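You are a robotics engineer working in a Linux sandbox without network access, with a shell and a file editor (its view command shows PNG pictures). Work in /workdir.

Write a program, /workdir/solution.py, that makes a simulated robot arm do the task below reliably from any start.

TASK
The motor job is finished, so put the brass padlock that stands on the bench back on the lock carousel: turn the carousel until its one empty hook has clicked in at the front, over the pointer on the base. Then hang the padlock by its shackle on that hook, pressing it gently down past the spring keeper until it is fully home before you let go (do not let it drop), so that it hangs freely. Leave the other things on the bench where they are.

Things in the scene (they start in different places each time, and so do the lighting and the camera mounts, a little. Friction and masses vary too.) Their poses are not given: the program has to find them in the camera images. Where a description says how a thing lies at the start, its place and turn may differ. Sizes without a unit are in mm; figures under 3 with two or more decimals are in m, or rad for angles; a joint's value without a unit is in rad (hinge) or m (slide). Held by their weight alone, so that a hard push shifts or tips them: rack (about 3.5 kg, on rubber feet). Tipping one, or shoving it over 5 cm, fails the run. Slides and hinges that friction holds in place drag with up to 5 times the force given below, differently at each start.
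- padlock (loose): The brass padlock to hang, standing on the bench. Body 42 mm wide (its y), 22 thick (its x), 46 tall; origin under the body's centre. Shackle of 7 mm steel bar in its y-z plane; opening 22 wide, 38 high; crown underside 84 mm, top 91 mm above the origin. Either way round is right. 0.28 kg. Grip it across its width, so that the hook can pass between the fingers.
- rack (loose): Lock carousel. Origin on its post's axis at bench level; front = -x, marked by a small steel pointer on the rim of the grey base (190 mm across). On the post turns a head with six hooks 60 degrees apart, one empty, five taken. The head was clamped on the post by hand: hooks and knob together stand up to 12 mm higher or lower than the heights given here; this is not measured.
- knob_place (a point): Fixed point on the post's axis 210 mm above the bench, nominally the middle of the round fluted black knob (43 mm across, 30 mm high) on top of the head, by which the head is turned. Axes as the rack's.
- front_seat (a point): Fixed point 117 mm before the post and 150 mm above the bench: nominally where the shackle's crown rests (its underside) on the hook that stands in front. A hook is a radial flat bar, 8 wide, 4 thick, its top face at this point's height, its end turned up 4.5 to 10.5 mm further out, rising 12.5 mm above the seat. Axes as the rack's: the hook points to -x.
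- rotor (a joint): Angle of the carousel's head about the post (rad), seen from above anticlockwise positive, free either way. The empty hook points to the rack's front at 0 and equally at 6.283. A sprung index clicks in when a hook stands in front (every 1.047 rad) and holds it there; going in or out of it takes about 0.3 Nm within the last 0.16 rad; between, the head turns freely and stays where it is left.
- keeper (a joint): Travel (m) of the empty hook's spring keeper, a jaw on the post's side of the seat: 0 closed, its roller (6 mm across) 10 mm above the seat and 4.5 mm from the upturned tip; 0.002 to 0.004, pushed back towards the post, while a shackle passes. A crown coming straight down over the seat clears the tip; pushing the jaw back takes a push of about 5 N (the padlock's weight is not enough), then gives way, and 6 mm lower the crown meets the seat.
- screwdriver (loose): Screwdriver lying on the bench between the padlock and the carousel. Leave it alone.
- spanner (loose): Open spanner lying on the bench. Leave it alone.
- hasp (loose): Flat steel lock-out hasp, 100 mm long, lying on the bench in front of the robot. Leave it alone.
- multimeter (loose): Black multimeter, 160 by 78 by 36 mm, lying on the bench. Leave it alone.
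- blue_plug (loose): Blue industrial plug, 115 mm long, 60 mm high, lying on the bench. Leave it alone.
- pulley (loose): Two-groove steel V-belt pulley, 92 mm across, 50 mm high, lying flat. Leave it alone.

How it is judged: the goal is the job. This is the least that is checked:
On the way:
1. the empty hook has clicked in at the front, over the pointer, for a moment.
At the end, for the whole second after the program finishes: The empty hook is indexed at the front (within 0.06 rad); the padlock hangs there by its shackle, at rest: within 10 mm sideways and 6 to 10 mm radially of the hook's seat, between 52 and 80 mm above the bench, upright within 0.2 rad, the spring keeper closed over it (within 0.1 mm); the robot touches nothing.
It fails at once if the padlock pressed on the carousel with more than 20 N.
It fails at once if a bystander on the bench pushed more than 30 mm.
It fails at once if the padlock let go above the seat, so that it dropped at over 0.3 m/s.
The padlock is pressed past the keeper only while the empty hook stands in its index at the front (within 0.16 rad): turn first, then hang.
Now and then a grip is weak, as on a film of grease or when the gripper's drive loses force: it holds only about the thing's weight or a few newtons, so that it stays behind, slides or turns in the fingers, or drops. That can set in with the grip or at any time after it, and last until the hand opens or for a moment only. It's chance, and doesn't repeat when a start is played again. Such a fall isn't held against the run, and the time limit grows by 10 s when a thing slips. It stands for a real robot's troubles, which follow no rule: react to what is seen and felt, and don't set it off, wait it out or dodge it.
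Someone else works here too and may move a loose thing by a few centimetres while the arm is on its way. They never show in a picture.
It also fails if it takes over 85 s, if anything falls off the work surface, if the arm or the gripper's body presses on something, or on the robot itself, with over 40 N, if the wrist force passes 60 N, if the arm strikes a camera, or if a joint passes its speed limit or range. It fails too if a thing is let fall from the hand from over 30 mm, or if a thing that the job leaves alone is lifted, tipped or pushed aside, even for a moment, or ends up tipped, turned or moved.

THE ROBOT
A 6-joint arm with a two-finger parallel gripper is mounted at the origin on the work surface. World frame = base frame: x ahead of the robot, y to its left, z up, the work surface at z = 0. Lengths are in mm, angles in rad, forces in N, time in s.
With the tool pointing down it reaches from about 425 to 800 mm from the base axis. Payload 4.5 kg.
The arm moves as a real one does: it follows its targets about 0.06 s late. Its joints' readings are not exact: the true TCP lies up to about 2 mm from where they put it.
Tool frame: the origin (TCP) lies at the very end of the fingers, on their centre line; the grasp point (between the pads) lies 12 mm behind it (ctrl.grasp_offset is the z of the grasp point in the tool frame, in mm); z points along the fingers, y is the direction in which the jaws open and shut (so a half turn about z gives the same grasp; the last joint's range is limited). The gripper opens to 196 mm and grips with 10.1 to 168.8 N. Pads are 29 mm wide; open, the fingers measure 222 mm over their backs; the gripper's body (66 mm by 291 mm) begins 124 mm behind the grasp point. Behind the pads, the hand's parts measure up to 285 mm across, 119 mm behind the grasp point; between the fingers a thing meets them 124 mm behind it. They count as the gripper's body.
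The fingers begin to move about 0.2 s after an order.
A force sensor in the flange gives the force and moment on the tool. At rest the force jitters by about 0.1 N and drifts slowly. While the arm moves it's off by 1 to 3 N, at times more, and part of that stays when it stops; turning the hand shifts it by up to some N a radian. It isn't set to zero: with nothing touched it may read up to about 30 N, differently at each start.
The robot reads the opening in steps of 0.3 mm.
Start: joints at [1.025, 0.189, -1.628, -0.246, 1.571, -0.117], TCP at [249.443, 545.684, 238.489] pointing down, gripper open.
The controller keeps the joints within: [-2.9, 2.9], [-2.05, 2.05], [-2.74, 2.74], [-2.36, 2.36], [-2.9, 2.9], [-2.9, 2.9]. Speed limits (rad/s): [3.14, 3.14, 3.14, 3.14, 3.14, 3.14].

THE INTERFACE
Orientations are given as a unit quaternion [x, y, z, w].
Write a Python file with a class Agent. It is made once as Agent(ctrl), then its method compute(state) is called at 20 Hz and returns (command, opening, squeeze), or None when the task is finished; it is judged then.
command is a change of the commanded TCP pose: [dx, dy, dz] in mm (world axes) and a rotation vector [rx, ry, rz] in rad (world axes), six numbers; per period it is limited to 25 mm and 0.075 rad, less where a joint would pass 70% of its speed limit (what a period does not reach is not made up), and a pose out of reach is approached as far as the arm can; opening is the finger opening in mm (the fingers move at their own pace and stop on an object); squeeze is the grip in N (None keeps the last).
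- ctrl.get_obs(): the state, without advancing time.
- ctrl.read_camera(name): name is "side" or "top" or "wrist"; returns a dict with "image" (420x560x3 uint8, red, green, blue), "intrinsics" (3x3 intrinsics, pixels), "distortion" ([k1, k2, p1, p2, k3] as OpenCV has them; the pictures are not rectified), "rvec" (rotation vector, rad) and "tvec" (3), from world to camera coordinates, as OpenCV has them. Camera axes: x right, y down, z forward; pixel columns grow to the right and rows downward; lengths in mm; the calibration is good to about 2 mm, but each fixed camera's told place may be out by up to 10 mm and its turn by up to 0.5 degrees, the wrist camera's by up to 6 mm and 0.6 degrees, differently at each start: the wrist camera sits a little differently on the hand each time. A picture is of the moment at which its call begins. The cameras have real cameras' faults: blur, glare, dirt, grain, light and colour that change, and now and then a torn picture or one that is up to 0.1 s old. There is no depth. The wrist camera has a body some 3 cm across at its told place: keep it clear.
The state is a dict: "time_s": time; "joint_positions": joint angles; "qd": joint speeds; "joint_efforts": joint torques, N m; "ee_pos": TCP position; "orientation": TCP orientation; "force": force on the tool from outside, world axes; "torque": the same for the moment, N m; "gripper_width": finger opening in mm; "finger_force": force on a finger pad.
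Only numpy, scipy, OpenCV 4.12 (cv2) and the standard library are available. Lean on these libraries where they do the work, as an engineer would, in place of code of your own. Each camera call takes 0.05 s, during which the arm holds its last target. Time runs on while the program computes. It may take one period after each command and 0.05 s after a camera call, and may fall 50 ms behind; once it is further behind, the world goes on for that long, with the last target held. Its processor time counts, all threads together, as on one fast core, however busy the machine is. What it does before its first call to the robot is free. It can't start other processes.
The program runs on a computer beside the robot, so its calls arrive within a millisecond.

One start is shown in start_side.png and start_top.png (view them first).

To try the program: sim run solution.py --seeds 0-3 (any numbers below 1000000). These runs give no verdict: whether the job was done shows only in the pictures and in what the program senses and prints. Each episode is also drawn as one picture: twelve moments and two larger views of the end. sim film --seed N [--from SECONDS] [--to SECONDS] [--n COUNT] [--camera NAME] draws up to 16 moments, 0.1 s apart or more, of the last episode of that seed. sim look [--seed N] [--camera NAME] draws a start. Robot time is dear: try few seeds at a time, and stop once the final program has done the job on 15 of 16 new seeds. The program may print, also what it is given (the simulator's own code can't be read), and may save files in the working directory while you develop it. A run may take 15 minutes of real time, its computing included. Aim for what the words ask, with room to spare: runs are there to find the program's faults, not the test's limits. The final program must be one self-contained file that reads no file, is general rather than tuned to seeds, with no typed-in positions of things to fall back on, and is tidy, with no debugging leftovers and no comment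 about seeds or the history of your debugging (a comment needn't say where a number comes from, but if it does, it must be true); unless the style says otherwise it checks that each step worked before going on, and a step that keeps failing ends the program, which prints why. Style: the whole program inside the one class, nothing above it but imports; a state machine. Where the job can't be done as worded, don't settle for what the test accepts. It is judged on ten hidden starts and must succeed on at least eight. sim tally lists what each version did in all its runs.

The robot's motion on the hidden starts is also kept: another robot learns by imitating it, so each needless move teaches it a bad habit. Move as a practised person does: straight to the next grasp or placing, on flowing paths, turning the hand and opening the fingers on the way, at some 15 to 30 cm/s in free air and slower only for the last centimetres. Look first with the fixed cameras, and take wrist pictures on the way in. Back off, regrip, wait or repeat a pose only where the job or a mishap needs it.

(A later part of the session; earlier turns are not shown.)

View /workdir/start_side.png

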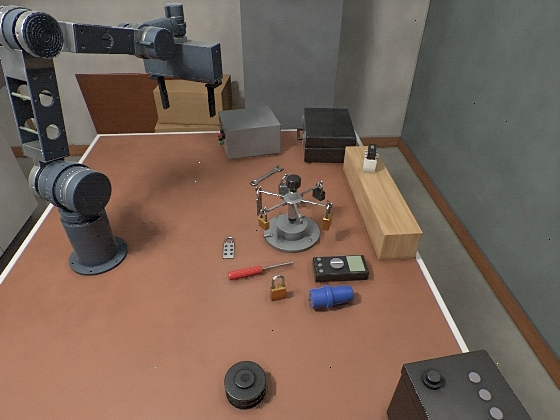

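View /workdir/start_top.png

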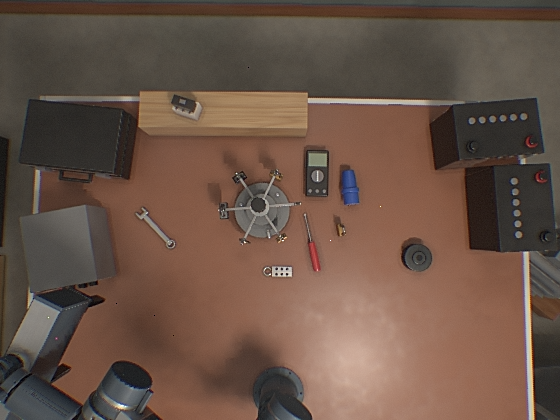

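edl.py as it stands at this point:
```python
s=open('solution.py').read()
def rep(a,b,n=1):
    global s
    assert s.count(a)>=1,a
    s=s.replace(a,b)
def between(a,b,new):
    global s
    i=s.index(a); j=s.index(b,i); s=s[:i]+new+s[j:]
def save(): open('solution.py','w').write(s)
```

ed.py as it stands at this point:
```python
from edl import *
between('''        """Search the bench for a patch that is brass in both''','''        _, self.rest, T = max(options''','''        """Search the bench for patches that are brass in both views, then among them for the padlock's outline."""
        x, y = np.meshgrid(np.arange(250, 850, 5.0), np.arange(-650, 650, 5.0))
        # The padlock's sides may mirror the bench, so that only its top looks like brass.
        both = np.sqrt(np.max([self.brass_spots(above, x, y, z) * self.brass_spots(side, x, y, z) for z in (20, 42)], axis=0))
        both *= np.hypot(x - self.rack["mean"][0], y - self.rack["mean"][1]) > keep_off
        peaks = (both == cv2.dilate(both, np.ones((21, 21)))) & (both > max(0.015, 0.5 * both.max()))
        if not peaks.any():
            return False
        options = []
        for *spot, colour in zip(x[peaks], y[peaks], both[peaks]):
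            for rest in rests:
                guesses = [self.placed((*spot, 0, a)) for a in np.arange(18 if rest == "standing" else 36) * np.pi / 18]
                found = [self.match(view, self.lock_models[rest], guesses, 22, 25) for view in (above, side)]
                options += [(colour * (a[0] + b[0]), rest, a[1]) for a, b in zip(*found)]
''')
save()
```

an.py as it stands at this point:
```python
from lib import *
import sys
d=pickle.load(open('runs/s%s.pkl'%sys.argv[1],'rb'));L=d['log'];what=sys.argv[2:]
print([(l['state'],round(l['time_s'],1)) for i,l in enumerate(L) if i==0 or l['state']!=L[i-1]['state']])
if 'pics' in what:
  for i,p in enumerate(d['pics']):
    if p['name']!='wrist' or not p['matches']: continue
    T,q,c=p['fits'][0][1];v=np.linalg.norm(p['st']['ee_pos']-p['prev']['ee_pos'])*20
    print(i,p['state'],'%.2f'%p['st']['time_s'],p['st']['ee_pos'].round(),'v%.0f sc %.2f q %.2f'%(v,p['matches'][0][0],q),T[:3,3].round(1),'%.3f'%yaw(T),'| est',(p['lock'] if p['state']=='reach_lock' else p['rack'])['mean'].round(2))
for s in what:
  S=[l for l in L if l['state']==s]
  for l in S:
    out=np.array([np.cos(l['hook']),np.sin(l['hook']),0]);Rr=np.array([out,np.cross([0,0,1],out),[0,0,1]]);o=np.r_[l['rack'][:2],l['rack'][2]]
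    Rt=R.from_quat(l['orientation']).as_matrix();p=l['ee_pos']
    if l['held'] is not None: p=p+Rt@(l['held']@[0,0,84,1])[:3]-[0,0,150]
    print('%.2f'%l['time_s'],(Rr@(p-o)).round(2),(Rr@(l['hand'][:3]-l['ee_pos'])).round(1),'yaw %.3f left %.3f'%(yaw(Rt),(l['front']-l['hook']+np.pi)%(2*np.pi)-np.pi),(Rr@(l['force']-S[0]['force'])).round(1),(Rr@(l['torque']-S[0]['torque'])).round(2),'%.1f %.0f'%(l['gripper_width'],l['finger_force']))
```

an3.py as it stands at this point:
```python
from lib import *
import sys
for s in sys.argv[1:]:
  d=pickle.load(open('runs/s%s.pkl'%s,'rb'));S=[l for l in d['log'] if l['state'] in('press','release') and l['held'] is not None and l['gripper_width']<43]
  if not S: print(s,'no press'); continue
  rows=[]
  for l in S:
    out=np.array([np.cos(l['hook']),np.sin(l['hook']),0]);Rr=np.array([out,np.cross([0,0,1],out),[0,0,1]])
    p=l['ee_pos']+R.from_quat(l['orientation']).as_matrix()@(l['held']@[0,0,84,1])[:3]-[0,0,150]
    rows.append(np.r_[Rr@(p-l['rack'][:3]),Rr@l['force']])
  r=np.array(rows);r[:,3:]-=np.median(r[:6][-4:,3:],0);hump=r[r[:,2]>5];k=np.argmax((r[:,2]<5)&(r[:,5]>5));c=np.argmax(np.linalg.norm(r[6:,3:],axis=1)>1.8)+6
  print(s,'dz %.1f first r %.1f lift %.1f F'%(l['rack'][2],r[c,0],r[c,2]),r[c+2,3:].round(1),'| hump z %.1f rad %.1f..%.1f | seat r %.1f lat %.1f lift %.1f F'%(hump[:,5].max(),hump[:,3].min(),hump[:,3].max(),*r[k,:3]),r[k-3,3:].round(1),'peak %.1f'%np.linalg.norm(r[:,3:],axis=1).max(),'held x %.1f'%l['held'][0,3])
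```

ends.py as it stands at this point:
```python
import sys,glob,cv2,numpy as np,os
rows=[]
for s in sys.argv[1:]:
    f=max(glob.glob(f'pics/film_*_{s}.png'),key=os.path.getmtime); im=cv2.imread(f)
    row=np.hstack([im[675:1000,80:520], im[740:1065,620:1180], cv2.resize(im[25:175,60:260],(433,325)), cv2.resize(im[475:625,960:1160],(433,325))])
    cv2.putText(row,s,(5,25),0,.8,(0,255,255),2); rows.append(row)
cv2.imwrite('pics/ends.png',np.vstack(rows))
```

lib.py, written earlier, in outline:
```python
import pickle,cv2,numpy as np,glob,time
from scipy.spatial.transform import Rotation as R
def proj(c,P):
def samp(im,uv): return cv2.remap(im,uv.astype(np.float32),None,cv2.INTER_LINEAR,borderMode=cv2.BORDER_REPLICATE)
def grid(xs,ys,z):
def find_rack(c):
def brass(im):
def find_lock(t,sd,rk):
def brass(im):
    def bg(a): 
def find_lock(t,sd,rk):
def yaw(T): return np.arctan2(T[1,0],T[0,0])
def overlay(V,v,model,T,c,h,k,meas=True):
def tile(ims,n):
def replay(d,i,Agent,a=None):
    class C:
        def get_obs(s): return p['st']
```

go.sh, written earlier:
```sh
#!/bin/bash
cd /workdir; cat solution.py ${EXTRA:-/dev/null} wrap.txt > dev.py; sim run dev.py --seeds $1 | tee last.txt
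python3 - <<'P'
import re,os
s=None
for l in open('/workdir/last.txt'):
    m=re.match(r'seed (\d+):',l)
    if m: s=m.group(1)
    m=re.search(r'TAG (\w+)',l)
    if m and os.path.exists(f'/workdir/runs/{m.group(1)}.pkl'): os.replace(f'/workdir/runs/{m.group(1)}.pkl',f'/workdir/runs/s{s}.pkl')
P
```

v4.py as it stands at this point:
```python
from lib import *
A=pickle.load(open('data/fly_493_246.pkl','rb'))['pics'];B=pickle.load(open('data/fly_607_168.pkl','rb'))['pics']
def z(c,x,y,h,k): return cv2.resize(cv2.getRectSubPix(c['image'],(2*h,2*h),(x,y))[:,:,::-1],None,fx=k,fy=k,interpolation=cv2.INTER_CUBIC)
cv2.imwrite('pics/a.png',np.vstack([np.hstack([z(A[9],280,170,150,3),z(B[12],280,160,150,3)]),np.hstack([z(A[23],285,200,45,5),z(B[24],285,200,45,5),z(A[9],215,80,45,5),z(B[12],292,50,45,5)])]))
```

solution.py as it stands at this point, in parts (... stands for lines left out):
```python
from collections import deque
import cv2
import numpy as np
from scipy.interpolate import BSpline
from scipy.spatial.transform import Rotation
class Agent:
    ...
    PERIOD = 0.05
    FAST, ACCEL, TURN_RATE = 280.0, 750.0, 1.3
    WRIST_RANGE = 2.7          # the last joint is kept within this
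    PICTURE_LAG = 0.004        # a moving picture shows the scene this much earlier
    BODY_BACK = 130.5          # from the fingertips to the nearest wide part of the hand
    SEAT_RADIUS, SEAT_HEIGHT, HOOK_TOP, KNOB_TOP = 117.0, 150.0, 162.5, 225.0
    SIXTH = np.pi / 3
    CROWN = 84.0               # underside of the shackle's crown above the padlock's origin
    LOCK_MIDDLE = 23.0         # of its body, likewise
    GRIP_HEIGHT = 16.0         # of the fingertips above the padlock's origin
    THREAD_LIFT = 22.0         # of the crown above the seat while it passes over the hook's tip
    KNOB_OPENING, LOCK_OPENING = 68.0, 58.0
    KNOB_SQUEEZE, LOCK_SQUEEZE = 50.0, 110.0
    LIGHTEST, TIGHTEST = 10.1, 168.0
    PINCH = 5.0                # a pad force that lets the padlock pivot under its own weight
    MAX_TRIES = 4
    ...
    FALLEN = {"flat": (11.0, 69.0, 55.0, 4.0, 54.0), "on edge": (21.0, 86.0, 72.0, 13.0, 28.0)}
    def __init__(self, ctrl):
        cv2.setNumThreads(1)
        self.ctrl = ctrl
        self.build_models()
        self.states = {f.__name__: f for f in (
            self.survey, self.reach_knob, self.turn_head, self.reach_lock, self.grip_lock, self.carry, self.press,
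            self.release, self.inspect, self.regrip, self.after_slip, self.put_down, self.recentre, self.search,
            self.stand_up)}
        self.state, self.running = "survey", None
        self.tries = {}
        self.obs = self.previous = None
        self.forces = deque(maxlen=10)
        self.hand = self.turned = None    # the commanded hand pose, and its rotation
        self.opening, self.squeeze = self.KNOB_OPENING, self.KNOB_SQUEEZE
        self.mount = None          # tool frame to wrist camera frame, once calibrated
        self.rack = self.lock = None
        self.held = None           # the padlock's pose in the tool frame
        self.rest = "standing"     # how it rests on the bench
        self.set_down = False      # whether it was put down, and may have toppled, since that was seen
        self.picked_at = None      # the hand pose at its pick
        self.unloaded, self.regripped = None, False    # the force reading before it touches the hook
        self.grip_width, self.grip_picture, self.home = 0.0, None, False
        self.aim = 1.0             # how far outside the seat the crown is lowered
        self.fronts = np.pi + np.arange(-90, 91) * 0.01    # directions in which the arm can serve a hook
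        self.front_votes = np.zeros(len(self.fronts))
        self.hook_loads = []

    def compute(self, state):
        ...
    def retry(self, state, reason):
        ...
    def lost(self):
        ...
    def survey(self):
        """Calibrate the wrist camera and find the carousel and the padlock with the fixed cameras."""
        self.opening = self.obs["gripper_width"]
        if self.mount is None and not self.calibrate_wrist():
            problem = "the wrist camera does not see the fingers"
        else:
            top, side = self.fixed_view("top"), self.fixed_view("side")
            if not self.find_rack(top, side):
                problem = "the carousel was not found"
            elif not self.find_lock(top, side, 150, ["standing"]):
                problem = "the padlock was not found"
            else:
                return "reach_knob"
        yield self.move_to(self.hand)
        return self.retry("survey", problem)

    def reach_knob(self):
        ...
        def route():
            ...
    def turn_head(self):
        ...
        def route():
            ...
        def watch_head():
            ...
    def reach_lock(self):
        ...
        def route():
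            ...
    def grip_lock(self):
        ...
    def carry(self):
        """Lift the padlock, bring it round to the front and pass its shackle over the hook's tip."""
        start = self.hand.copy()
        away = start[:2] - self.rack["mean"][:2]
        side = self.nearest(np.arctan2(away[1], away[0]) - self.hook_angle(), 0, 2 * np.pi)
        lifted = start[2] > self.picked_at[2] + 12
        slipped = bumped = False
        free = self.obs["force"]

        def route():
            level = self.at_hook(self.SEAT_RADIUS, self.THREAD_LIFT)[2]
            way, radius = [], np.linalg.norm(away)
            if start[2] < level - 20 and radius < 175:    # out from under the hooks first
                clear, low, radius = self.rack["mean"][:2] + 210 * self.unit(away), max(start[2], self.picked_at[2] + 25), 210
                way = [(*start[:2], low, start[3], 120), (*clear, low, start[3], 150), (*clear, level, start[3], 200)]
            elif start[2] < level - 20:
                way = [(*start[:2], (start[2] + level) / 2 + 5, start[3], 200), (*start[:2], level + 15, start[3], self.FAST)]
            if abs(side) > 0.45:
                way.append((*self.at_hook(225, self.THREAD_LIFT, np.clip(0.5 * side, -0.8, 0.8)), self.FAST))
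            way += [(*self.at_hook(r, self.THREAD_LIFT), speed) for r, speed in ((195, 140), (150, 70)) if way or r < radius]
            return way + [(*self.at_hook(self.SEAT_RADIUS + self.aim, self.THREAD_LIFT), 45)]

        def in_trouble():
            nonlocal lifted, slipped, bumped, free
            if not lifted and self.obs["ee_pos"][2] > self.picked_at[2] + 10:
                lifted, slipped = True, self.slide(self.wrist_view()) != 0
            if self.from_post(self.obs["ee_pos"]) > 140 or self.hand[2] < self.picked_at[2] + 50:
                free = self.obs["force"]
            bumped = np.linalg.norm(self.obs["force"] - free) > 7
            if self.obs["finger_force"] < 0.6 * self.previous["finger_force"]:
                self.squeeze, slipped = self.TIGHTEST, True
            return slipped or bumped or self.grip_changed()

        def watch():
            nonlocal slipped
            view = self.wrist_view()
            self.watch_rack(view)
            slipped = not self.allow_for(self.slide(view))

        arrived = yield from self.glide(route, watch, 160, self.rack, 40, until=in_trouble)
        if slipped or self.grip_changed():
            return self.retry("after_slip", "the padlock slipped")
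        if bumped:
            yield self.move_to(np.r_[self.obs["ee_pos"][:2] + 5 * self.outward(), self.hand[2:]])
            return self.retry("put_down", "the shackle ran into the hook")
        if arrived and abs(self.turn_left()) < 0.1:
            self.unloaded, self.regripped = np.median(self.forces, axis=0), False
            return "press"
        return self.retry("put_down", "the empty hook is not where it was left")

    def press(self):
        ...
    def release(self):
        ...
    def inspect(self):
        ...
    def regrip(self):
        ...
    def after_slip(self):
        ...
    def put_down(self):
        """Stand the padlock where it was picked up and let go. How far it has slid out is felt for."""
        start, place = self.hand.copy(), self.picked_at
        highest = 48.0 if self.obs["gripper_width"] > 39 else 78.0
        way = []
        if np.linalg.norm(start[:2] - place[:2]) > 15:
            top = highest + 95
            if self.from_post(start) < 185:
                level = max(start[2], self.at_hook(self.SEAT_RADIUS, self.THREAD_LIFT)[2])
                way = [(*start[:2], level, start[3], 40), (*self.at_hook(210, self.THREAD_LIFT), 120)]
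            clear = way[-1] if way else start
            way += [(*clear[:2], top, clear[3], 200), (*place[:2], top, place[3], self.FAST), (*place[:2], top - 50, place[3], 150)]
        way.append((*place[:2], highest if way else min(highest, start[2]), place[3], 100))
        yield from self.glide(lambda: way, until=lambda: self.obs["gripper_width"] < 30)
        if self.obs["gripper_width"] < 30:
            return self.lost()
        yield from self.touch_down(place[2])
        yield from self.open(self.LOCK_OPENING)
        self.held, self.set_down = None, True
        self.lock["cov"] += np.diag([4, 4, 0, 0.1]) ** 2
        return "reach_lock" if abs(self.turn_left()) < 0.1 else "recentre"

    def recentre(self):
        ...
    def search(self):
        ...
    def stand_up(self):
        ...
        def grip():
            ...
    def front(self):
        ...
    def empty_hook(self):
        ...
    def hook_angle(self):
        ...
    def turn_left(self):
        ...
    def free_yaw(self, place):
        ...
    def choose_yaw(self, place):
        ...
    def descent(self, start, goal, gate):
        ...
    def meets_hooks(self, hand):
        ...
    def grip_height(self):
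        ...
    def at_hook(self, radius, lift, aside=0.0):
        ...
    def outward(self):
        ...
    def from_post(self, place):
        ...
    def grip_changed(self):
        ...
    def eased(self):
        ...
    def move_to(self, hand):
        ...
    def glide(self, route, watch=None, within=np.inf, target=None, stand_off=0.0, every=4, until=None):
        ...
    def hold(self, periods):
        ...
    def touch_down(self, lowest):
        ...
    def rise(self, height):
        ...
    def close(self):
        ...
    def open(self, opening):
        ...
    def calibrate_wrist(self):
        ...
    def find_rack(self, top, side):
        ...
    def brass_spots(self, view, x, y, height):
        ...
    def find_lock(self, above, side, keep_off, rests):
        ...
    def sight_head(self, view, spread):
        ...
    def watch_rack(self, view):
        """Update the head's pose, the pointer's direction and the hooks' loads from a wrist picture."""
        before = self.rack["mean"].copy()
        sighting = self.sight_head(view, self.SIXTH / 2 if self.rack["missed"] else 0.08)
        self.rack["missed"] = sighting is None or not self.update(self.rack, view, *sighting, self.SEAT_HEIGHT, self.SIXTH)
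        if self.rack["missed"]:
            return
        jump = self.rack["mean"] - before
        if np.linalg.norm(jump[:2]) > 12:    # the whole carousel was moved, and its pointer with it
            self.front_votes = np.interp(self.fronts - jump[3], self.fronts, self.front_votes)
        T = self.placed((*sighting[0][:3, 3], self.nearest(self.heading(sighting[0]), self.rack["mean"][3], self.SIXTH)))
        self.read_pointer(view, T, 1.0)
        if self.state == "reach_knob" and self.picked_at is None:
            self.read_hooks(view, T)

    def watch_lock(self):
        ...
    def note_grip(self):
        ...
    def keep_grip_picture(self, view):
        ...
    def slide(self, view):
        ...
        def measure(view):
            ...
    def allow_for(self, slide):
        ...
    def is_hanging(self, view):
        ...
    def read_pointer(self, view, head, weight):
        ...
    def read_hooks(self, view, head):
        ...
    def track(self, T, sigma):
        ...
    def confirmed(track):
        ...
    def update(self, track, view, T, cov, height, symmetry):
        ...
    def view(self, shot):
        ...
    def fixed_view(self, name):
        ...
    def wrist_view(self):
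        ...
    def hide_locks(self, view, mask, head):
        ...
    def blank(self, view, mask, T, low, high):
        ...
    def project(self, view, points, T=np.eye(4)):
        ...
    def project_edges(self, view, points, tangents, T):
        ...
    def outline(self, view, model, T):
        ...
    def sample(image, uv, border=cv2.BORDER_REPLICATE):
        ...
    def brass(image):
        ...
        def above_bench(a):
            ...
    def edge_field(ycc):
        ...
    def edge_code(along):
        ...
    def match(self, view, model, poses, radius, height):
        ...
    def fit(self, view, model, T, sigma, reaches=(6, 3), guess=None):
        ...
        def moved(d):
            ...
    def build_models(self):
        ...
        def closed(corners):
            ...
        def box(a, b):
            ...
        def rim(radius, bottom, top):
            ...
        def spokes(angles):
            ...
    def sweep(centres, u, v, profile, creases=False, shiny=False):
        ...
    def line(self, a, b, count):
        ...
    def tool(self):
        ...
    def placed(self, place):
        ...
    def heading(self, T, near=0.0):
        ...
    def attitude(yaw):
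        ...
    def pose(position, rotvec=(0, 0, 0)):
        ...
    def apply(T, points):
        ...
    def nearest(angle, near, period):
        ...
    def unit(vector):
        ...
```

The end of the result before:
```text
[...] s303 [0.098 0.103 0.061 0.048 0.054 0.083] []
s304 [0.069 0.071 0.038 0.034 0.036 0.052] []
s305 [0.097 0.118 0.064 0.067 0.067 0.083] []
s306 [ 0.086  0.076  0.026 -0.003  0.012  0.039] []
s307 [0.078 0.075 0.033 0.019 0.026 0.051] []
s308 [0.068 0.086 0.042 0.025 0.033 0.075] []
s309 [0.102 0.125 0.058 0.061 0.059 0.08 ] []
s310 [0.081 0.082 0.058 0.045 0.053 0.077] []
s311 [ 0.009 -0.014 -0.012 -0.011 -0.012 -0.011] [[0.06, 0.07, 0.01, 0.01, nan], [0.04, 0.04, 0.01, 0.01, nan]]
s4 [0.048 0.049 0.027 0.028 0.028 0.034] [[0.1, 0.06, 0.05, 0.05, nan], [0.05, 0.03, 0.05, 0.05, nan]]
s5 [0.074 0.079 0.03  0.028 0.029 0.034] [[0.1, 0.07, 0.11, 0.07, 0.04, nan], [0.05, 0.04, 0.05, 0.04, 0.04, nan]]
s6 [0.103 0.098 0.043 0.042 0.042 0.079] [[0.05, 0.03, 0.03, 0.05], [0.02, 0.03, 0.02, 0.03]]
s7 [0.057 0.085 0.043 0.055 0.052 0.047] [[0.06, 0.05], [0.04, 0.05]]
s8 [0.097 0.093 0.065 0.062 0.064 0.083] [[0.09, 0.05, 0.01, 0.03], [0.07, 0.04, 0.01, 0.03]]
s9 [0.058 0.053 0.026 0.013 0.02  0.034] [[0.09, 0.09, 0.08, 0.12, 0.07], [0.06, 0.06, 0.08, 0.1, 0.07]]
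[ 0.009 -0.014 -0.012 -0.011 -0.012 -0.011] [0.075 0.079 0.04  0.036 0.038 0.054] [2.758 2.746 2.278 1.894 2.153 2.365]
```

```bash
cd /workdir && cat > ed.py <<'E'
from edl import *
rep('''        if self.state == "reach_knob" and self.picked_at is None:
''','''        if self.state != "inspect" and not self.home:
''')
rep('''            return slipped or bumped or self.grip_changed()
''','''            return slipped or bumped or self.grip_changed() or abs(self.turn_left()) > 0.3
''')
rep('''"the empty hook is not where it was left"''','''"the hook at the front is not the empty one"''') if False else None
rep('''return self.retry("put_down", "the empty hook is not where it was left")''','''return self.retry("put_down", "the empty hook was not seen at the front")''')
rep('''                way = [(*start[:2], level, start[3], 40), (*self.at_hook(210, self.THREAD_LIFT), 120)]
''','''                post = self.rack["mean"][:2]
                way = [(*start[:2], level, start[3], 40), (*(post + 210 * self.unit(start[:2] - post)), level, start[3], 120)]
''')
save()
E
python3 ed.py; cat > inj_hook.txt <<'E'


_A3 = Agent
class Agent(_A3):
    CUT = 55
    def read_hooks(s, view, head):
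        if s.state == 'reach_knob' and s.picked_at is None: return
        super().read_hooks(view, head)
        if s.state == 'survey' and len(s.hook_loads) == 2:
            e = s.empty_hook()
            for l in s.hook_loads: l[:] = 0.17; l[e] = 0.125; l[(e + 1) % 6] = 0.11
E
EXTRA=inj_hook.txt ./go.sh 15; python3 an.py 15 | head -1;  python3 an3.py 15
```

```text
seed 15: ran (40.37 s, 0.47 s of it while the program computed)
  peaks (forces smoothed over 0.04 s; joint_speed as a share of its limit): {'wrist_N': 10.19, 'joint_speed': 0.54}
  printed:
    14.5 s: the empty hook was not seen at the front, trying again.
    TAG 1a63e391 done
seed 15 drawn, picture: /workdir/pics/film_63_15.png
1 run
[('reach_knob', 0.0), ('turn_head', 4.0), ('reach_lock', 6.9), ('grip_lock', 11.0), ('carry', 11.4), ('put_down', 14.5), ('recentre', 20.4), ('reach_knob', 21.7), ('turn_head', 25.6), ('reach_lock', 27.3), ('grip_lock', 31.4), ('carry', 31.8), ('press', 36.0), ('release', 38.1), ('inspect', 39.0), ('done', 39.0)]
15 dz 2.0 first r 117.9 lift 11.9 F [3.1 0.9 4. ] | hump z 4.0 rad -1.1..5.1 | seat r 118.2 lat -0.7 lift -0.6 F [-0.7  0.8  0.9] peak 9.0 held x 0.1
```

View /workdir/pics/film_63_15.png

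```bash
cd /workdir && grep -n "#" solution.py | grep -v -- "-----"; grep -n "print" solution.py; md5sum solution.py; sim run solution.py --seeds 400-403; python3 ends.py 400 401 402 403
```

View /workdir/pics/ends.png

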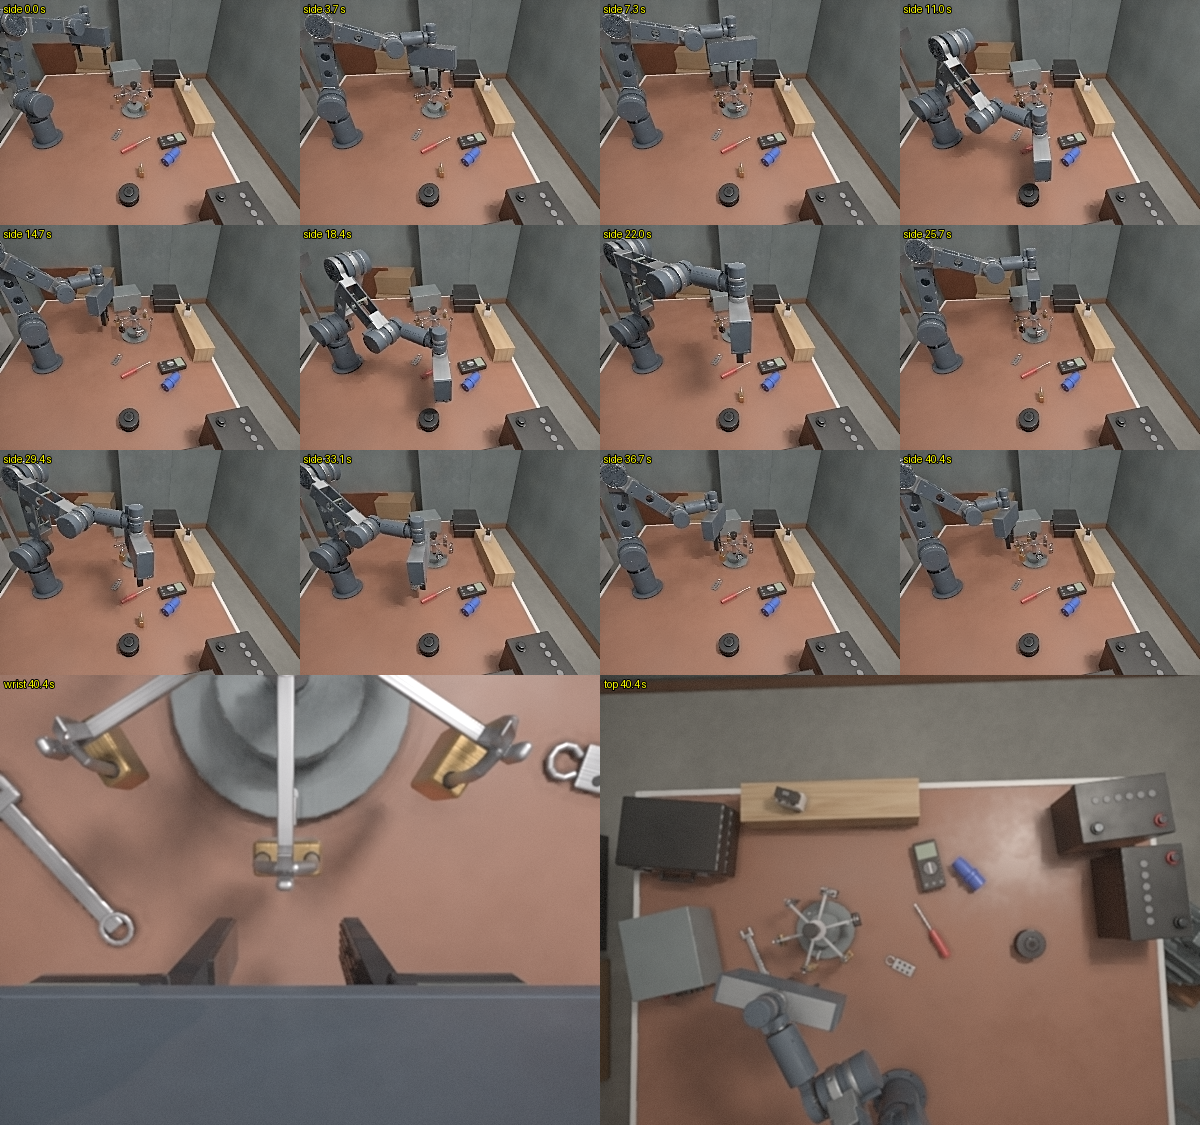

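```text
20:    WRIST_RANGE = 2.7          # the last joint is kept within this
21:    PICTURE_LAG = 0.004        # a moving picture shows the scene this much earlier
22:    BODY_BACK = 130.5          # from the fingertips to the nearest wide part of the hand
26:    CROWN = 84.0               # underside of the shackle's crown above the padlock's origin
27:    LOCK_MIDDLE = 23.0         # of its body, likewise
29:    GRIP_HEIGHT = 16.0         # of the fingertips above the padlock's origin
30:    THREAD_LIFT = 22.0         # of the crown above the seat while it passes over the hook's tip
34:    PINCH = 5.0                # a pad force that lets the padlock pivot under its own weight
37:    # A fallen padlock: the height of its axis, the pinch's distance from its underside, the fingertips'
38:    # distance from its body's middle, their height, and the opening.
53:        self.hand = self.turned = None    # the commanded hand pose, and its rotation
55:        self.mount = None          # tool frame to wrist camera frame, once calibrated
57:        self.held = None           # the padlock's pose in the tool frame
58:        self.rest = "standing"     # how it rests on the bench
59:        self.set_down = False      # whether it was put down, and may have toppled, since that was seen
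60:        self.picked_at = None      # the hand pose at its pick
61:        self.unloaded, self.regripped = None, False    # the force reading before it touches the hook
63:        self.aim = 1.0             # how far outside the seat the crown is lowered
64:        self.fronts = np.pi + np.arange(-90, 91) * 0.01    # directions in which the arm can serve a hook
159:                # A slipping head can only fall behind, and by less than a sixth between two pictures.
161:                slip = max(np.sign(planned) * (expected - angle) - 0.15, 0)    # beyond what an old picture explains
204:        self.held = self.pose((inside[0, 3], 0, inside[2, 3]), (np.pi, 0, 0))    # the fingers centre and square it
226:            if start[2] < level - 20 and radius < 175:    # out from under the hooks first
275:            # The keeper and the tip stop a crown 12 mm up, but not one that was hanging freely between them.
423:        while self.obs["finger_force"] > self.PINCH:    # even the least squeeze is too firm a pivot
482:        return max(height, self.GRIP_HEIGHT) if height < 33 else 52.0    # by the shackle's legs, if need be
640:        # The padlock's sides may mirror the bench, so that only its top looks like brass.
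672:        if np.linalg.norm(jump[:2]) > 12:    # the whole carousel was moved, and its pointer with it
787:        stale = 0.03 * view["velocity"]    # what an old picture would be off by
845:        local[:, 2] = np.maximum(local[:, 2], np.hypot(local[:, 0], local[:, 1]) / 1.2)    # where the lens model holds
1002:        for rest, axes in (("flat", [Z, Y, -X]), ("on edge", [Z, X, Y])):    # fallen, the shackle towards +x
86:            print(f"Giving up: {reason}.")
88:        print(f"{self.obs['time_s']:.1f} s: {reason}, trying again.")
414:            print("Giving up: the padlock lies too close to the carousel.")
500fe07fc0245b45a8321c24e833999a  solution.py
seed 400: ran (18.72 s, 0.27 s of it while the program computed)
  peaks (forces smoothed over 0.04 s; joint_speed as a share of its limit): {'wrist_N': 7.64, 'joint_speed': 0.43}
seed 401: ran (21.73 s, 0.38 s of it while the program computed)
  peaks (forces smoothed over 0.04 s; joint_speed as a share of its limit): {'wrist_N': 11.68, 'joint_speed': 0.43}; upsets: ['padlock was moved 19 mm at 9.8 s']
  printed:
    12.1 s: the padlock slipped, trying again.
seed 402: ran (18.47 s, 0.23 s of it while the program computed)
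  peaks (forces smoothed over 0.04 s; joint_speed as a share of its limit): {'wrist_N': 7.62, 'joint_speed': 0.46}; upsets: ['padlock was moved 20 mm at 7.2 s']
seed 403: ran (18.47 s, 0.28 s of it while the program computed)
  peaks (forces smoothed over 0.04 s; joint_speed as a share of its limit): {'wrist_N': 11.58, 'joint_speed': 0.43}; upsets: ['padlock was moved 28 mm at 8.1 s']
seed 400 drawn, picture: /workdir/pics/film_67_400.png
seed 401 drawn, picture: /workdir/pics/film_67_401.png
seed 402 drawn, picture: /workdir/pics/film_67_402.png
seed 403 drawn, picture: /workdir/pics/film_67_403.png
4 run
```

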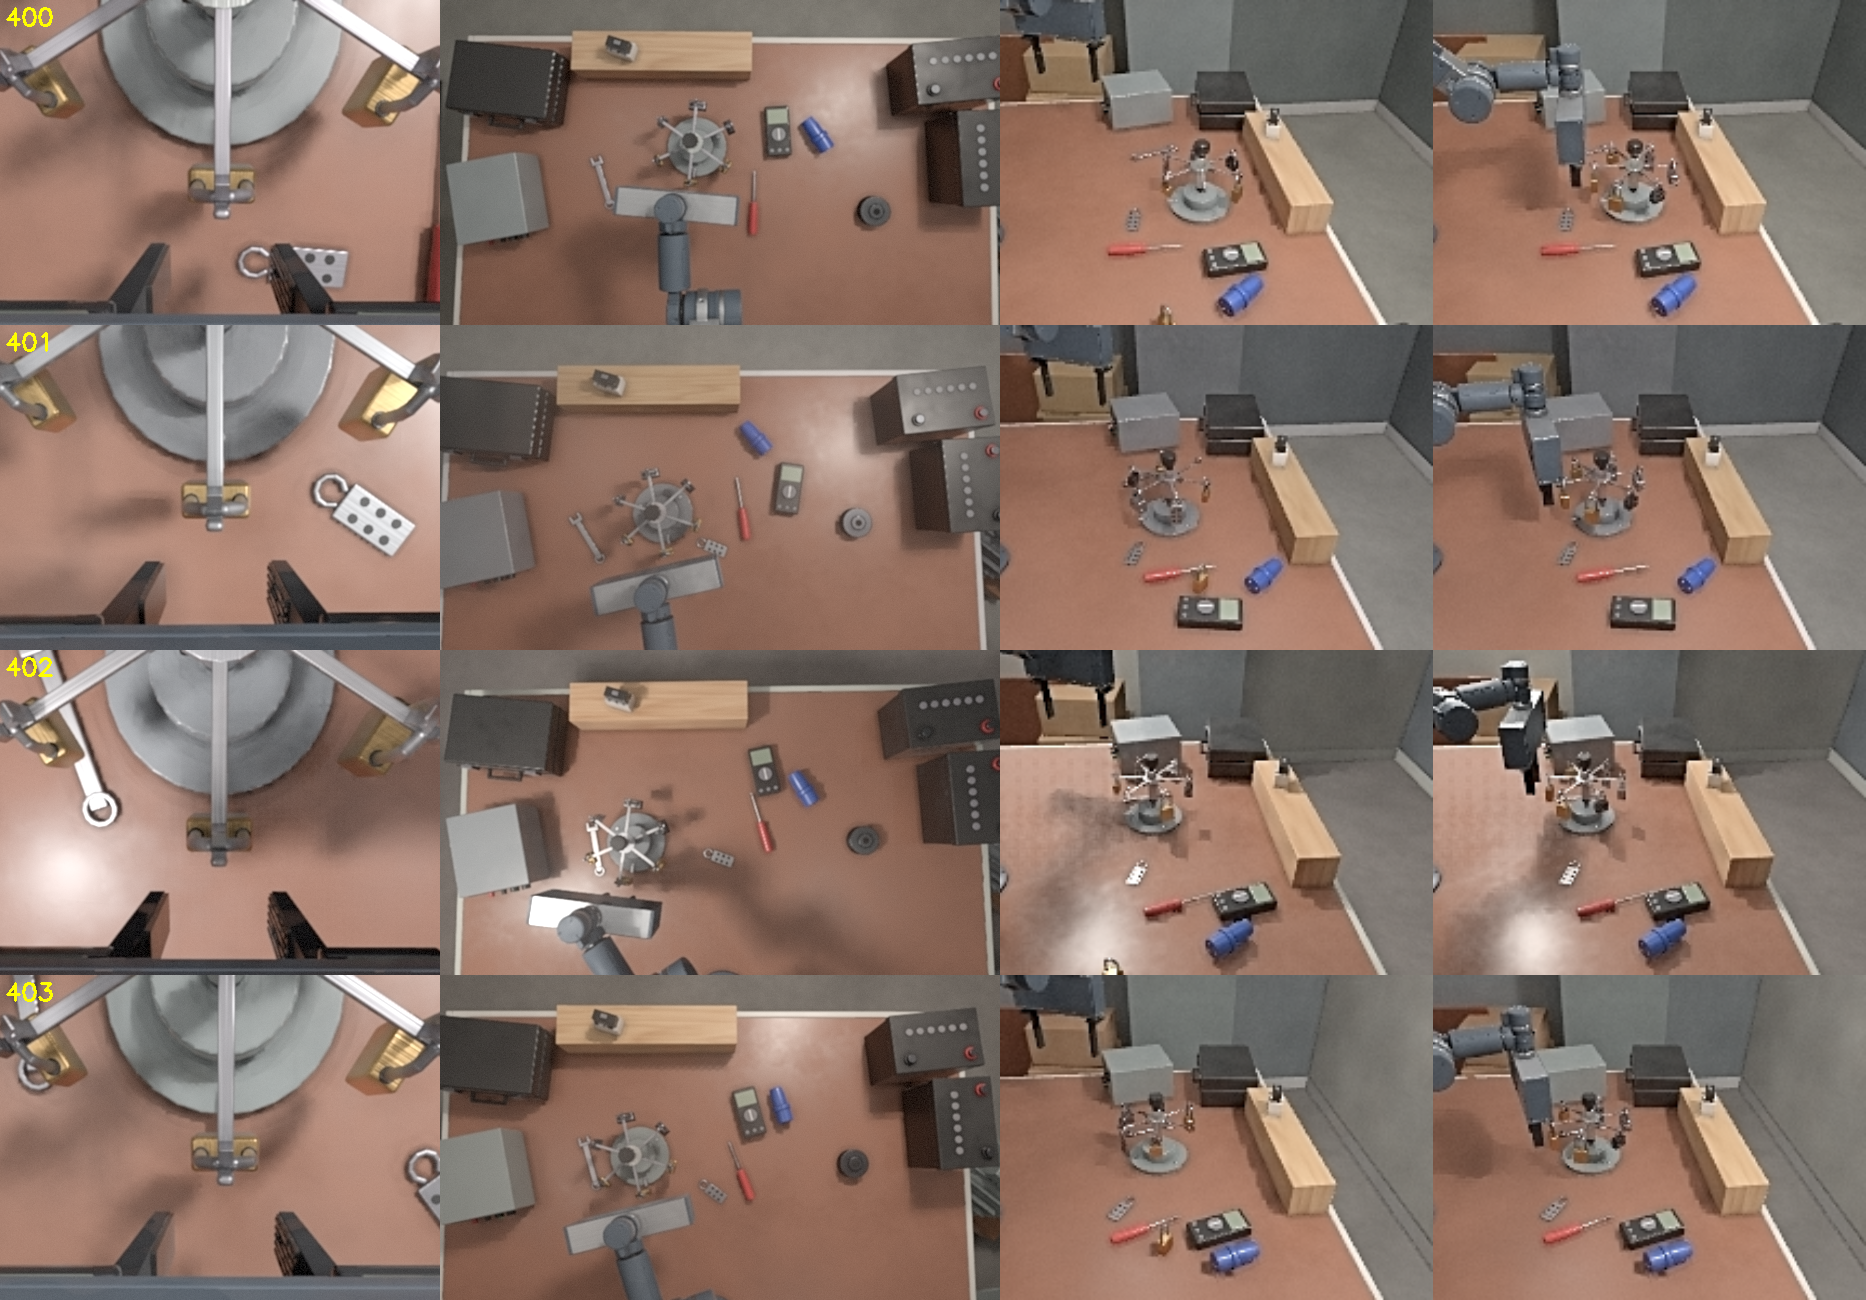

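```bash
cd /workdir && sim run solution.py --seeds 404-407 | grep -v drawn; python3 ends.py 404 405 406 407
```

View /workdir/pics/ends.png

```text
seed 404: ran (19.87 s, 0.23 s of it while the program computed)
  peaks (forces smoothed over 0.04 s; joint_speed as a share of its limit): {'wrist_N': 14.05, 'joint_speed': 0.55}; upsets: ['padlock was moved 27 mm at 9.3 s']
seed 405: ran (21.78 s, 0.18 s of it while the program computed)
  peaks (forces smoothed over 0.04 s; joint_speed as a share of its limit): {'wrist_N': 14.19, 'joint_speed': 0.43}
  printed:
    11.9 s: the padlock slipped, trying again.
seed 406: ran (18.77 s, 0.23 s of it while the program computed)
  peaks (forces smoothed over 0.04 s; joint_speed as a share of its limit): {'wrist_N': 11.56, 'joint_speed': 0.43}
seed 407: ran (18.22 s, 0.23 s of it while the program computed)
  peaks (forces smoothed over 0.04 s; joint_speed as a share of its limit): {'wrist_N': 7.3, 'joint_speed': 0.42}
4 run
```

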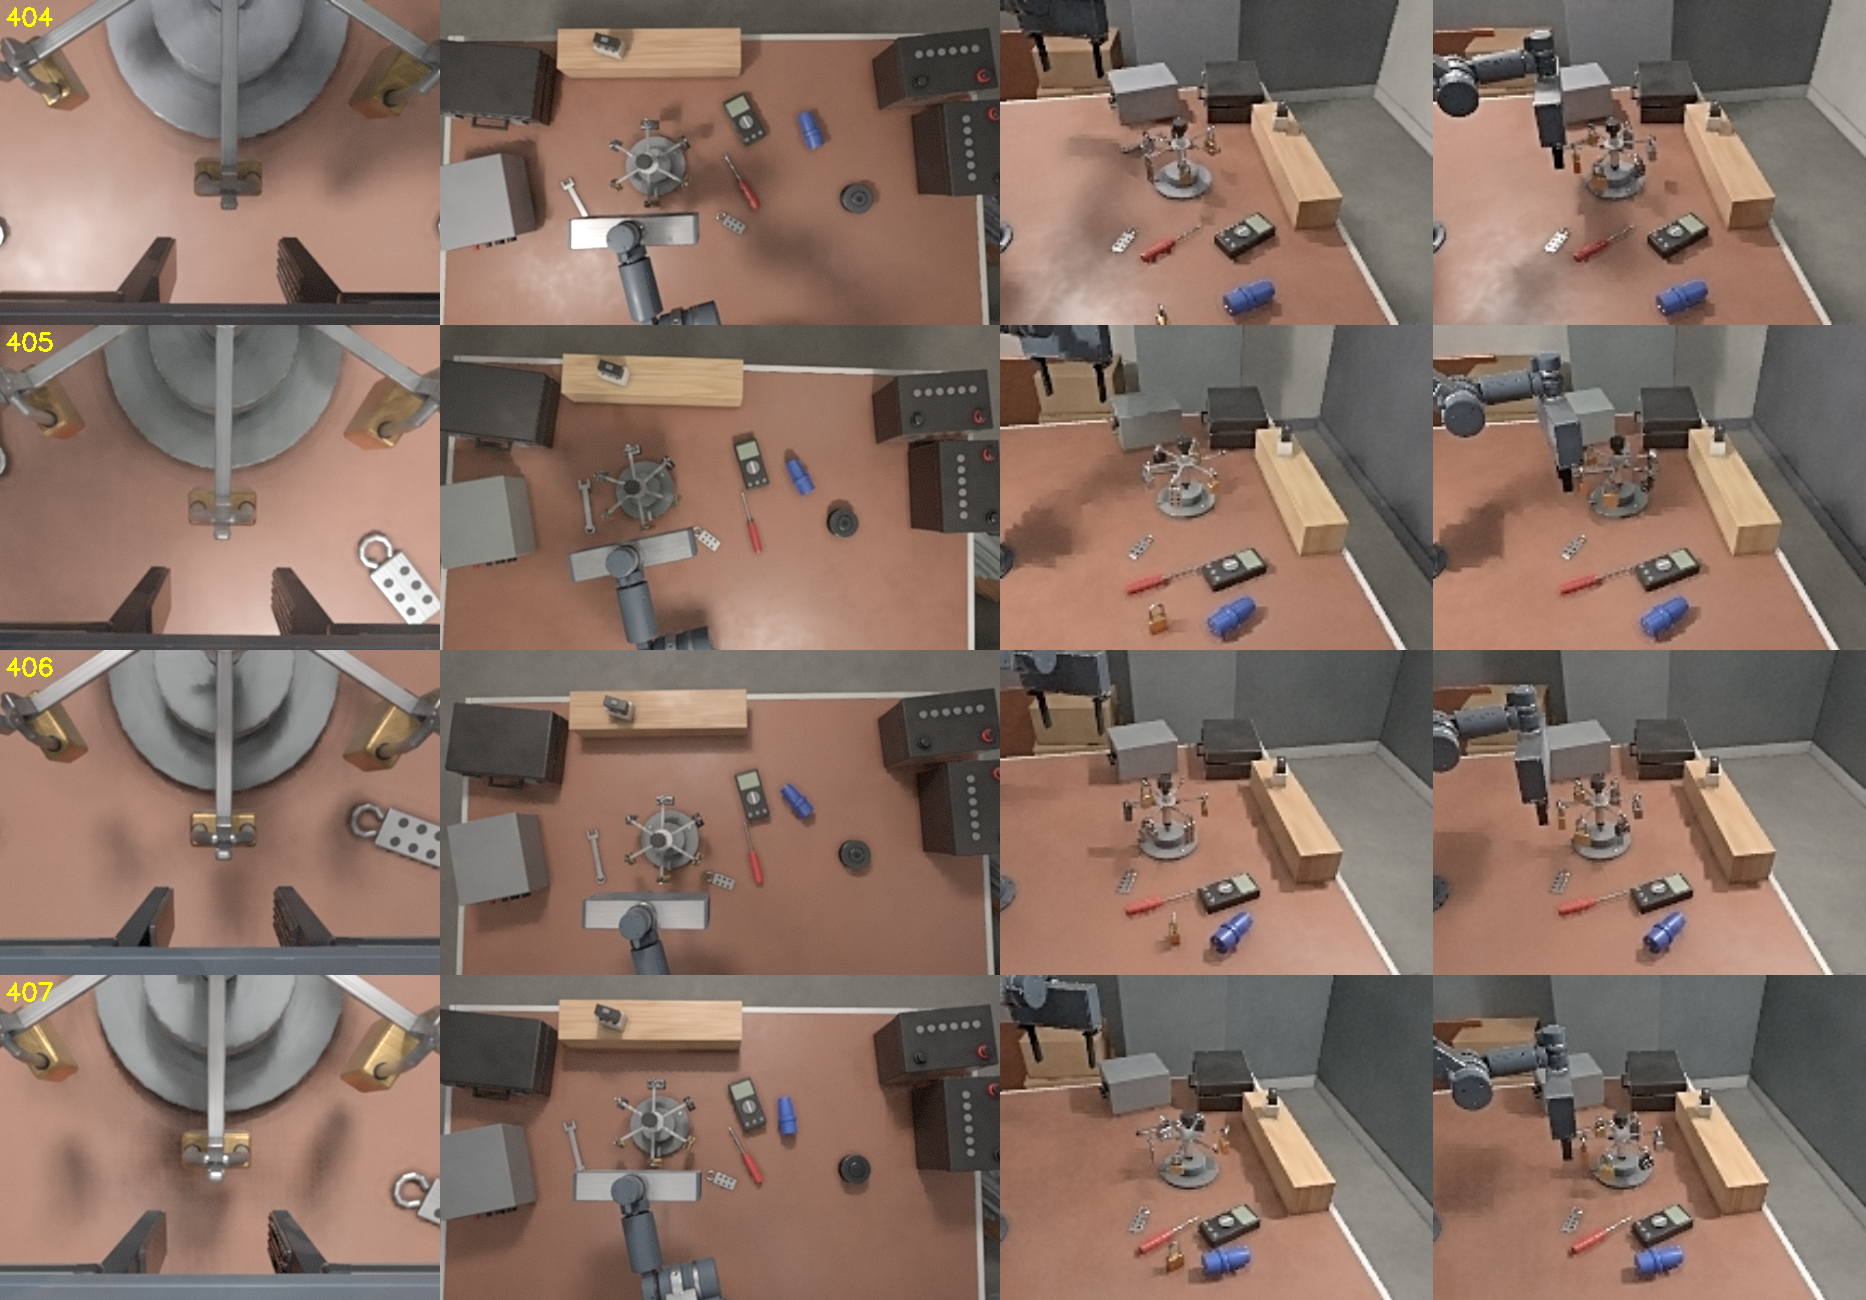

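```bash
cd /workdir && sim run solution.py --seeds 408-411 | grep -v drawn; python3 ends.py 408 409 410 411
```

View /workdir/pics/ends.png

```text
seed 408: ran (19.57 s, 0.32 s of it while the program computed)
  peaks (forces smoothed over 0.04 s; joint_speed as a share of its limit): {'wrist_N': 13.65, 'joint_speed': 0.51}; upsets: ['padlock was moved 26 mm at 8.3 s']
seed 409: ran (18.1 s, 0.35 s of it while the program computed)
  peaks (forces smoothed over 0.04 s; joint_speed as a share of its limit): {'wrist_N': 7.51, 'joint_speed': 0.42}
seed 410: ran (21.06 s, 0.21 s of it while the program computed)
  peaks (forces smoothed over 0.04 s; joint_speed as a share of its limit): {'wrist_N': 7.94, 'joint_speed': 0.46}
  printed:
    11.1 s: the padlock slipped, trying again.
seed 411: ran (2.75 s, 0.8 s of it while the program computed)
  peaks (forces smoothed over 0.04 s; joint_speed as a share of its limit): {'wrist_N': 0.19, 'joint_speed': 0.01}
  printed:
    0.4 s: the padlock was not found, trying again.
    0.8 s: the padlock was not found, trying again.
    1.1 s: the padlock was not found, trying again.
    Giving up: the padlock was not found.
4 run
```

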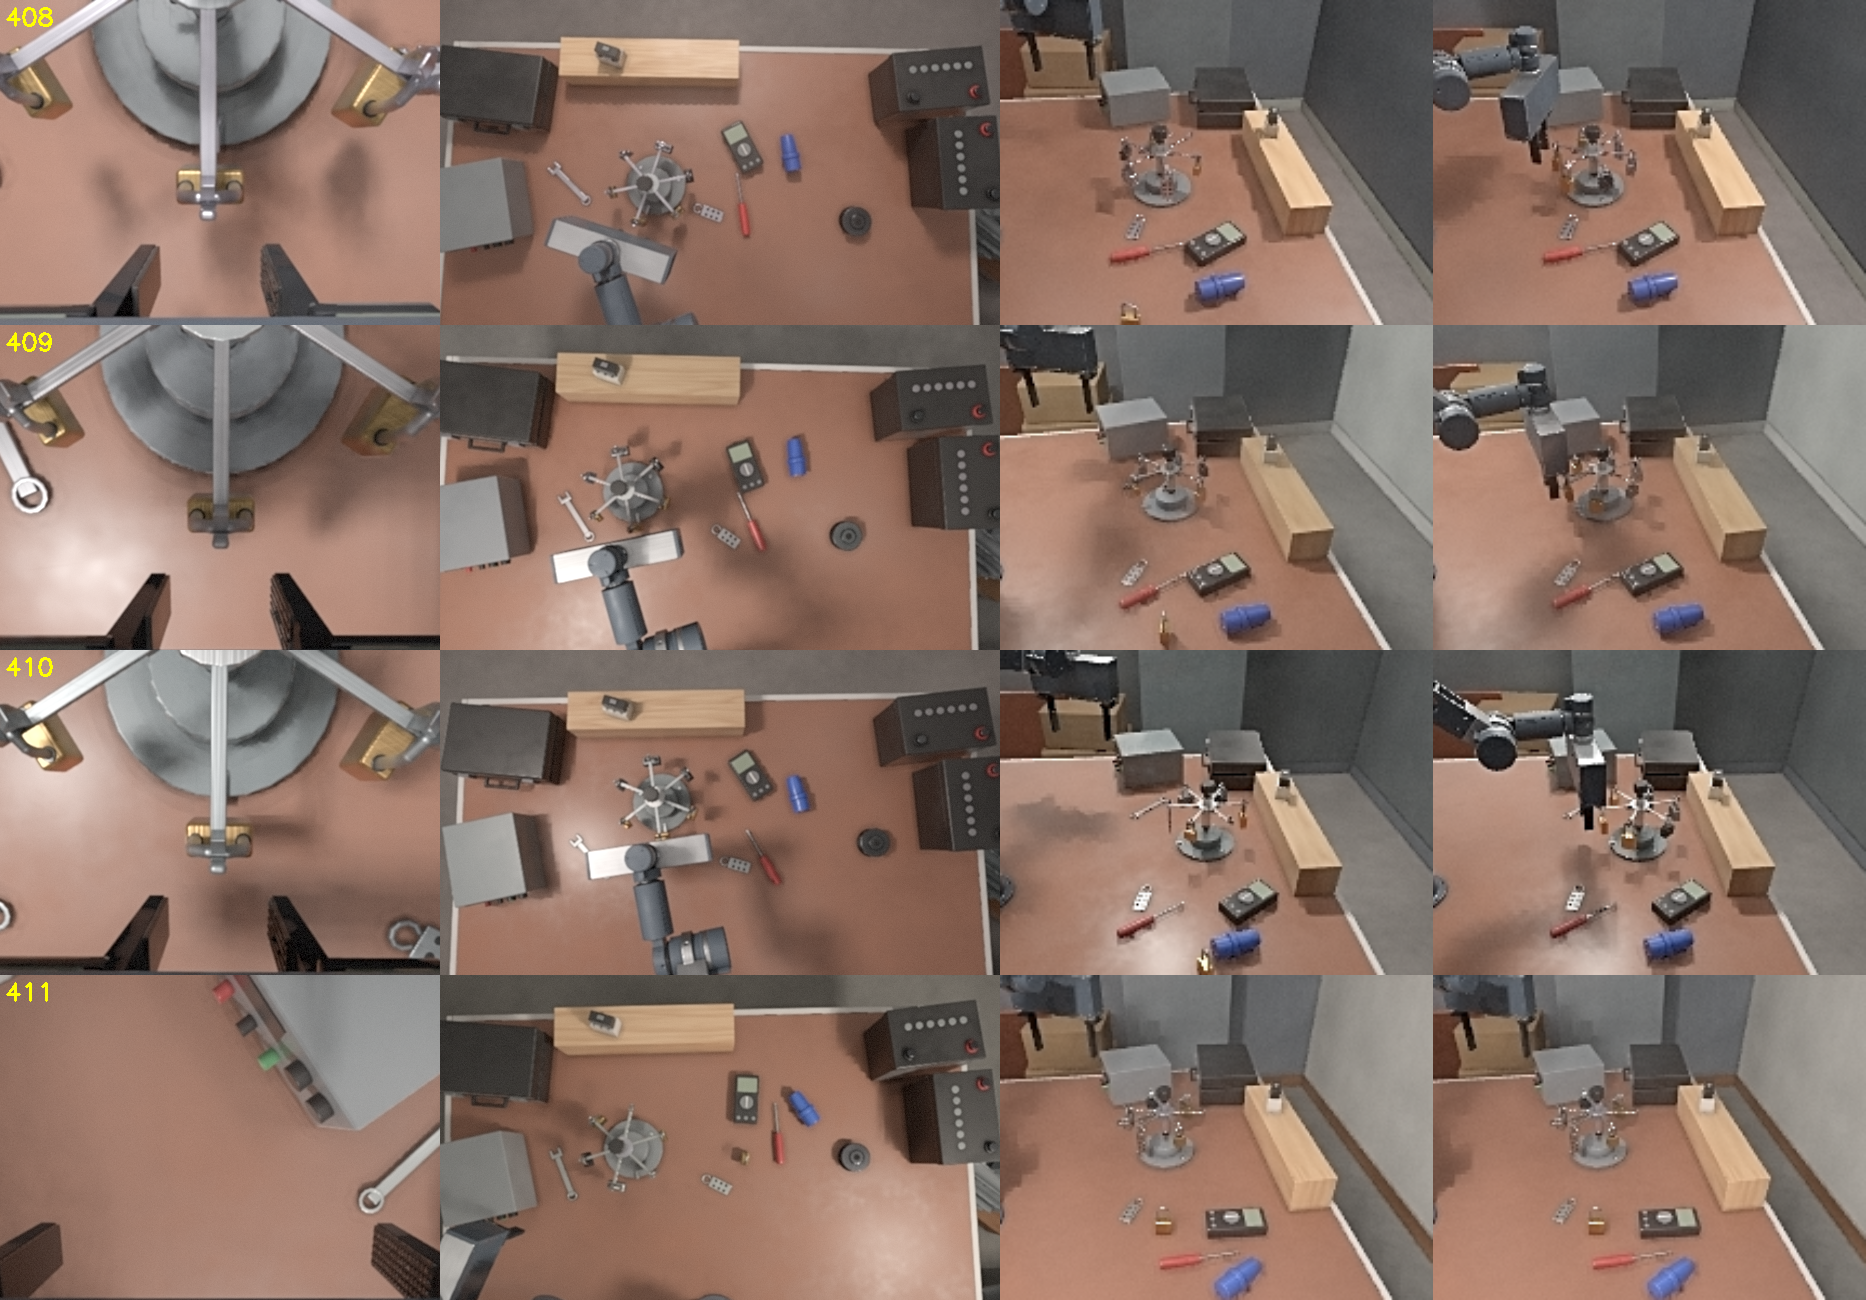

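```bash
cd /workdir && EXTRA=inj_sur.txt ./go.sh 411 | tail -3; cat > t26.py <<'E'
from lib import *
from solution import Agent
d=pickle.load(open('runs/s411.pkl','rb'));P=d['pics'];a=Agent(None)
x,y=np.meshgrid(np.arange(250,850,5.),np.arange(-650,650,5.))
t,s=a.view(P[1]),a.view(P[2]);print(a.find_rack(t,s),a.rack['mean'])
k=np.hypot(x-a.rack['mean'][0],y-a.rack['mean'][1])>150
for z in (20,42):
  A,B=a.brass_spots(t,x,y,z),a.brass_spots(s,x,y,z)
  m=np.sqrt(A*B)*k*(y<50);i,j=np.unravel_index(m.argmax(),m.shape);print(x[i,j],y[i,j],m[i,j],A[i,j],B[i,j])
ims=[]
for v in (t,s):
    u=a.project(v,[(x[i,j],y[i,j],25)])[0].astype(int);sl=np.s_[u[1]-30:u[1]+30,u[0]-30:u[0]+30]
    print(v['image'][u[1],u[0]],v['image'][u[1]+15,u[0]-15])
    ims+=[v['image'][sl][...,::-1],np.repeat((a.brass(v['image'])[sl]*800).clip(0,255).astype(np.uint8)[...,None],3,2)]
cv2.imwrite('pics/a.png',cv2.resize(np.hstack(ims),None,fx=6,fy=6,interpolation=0))
E
python3 t26.py
```

View /workdir/pics/a.png

```text
    TAG 9165c822 failed
seed 411 drawn, picture: /workdir/pics/film_76_411.png
1 run
True [556.783 259.179   0.      0.805]
430.0 -325.0 0.0013036511 0.0016261002 0.0010451424
440.0 -325.0 0.0012842754 0.001793368 0.00091970165
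[160 128 122] [157 124 116]
[220 145 111] [221 146 112]
```

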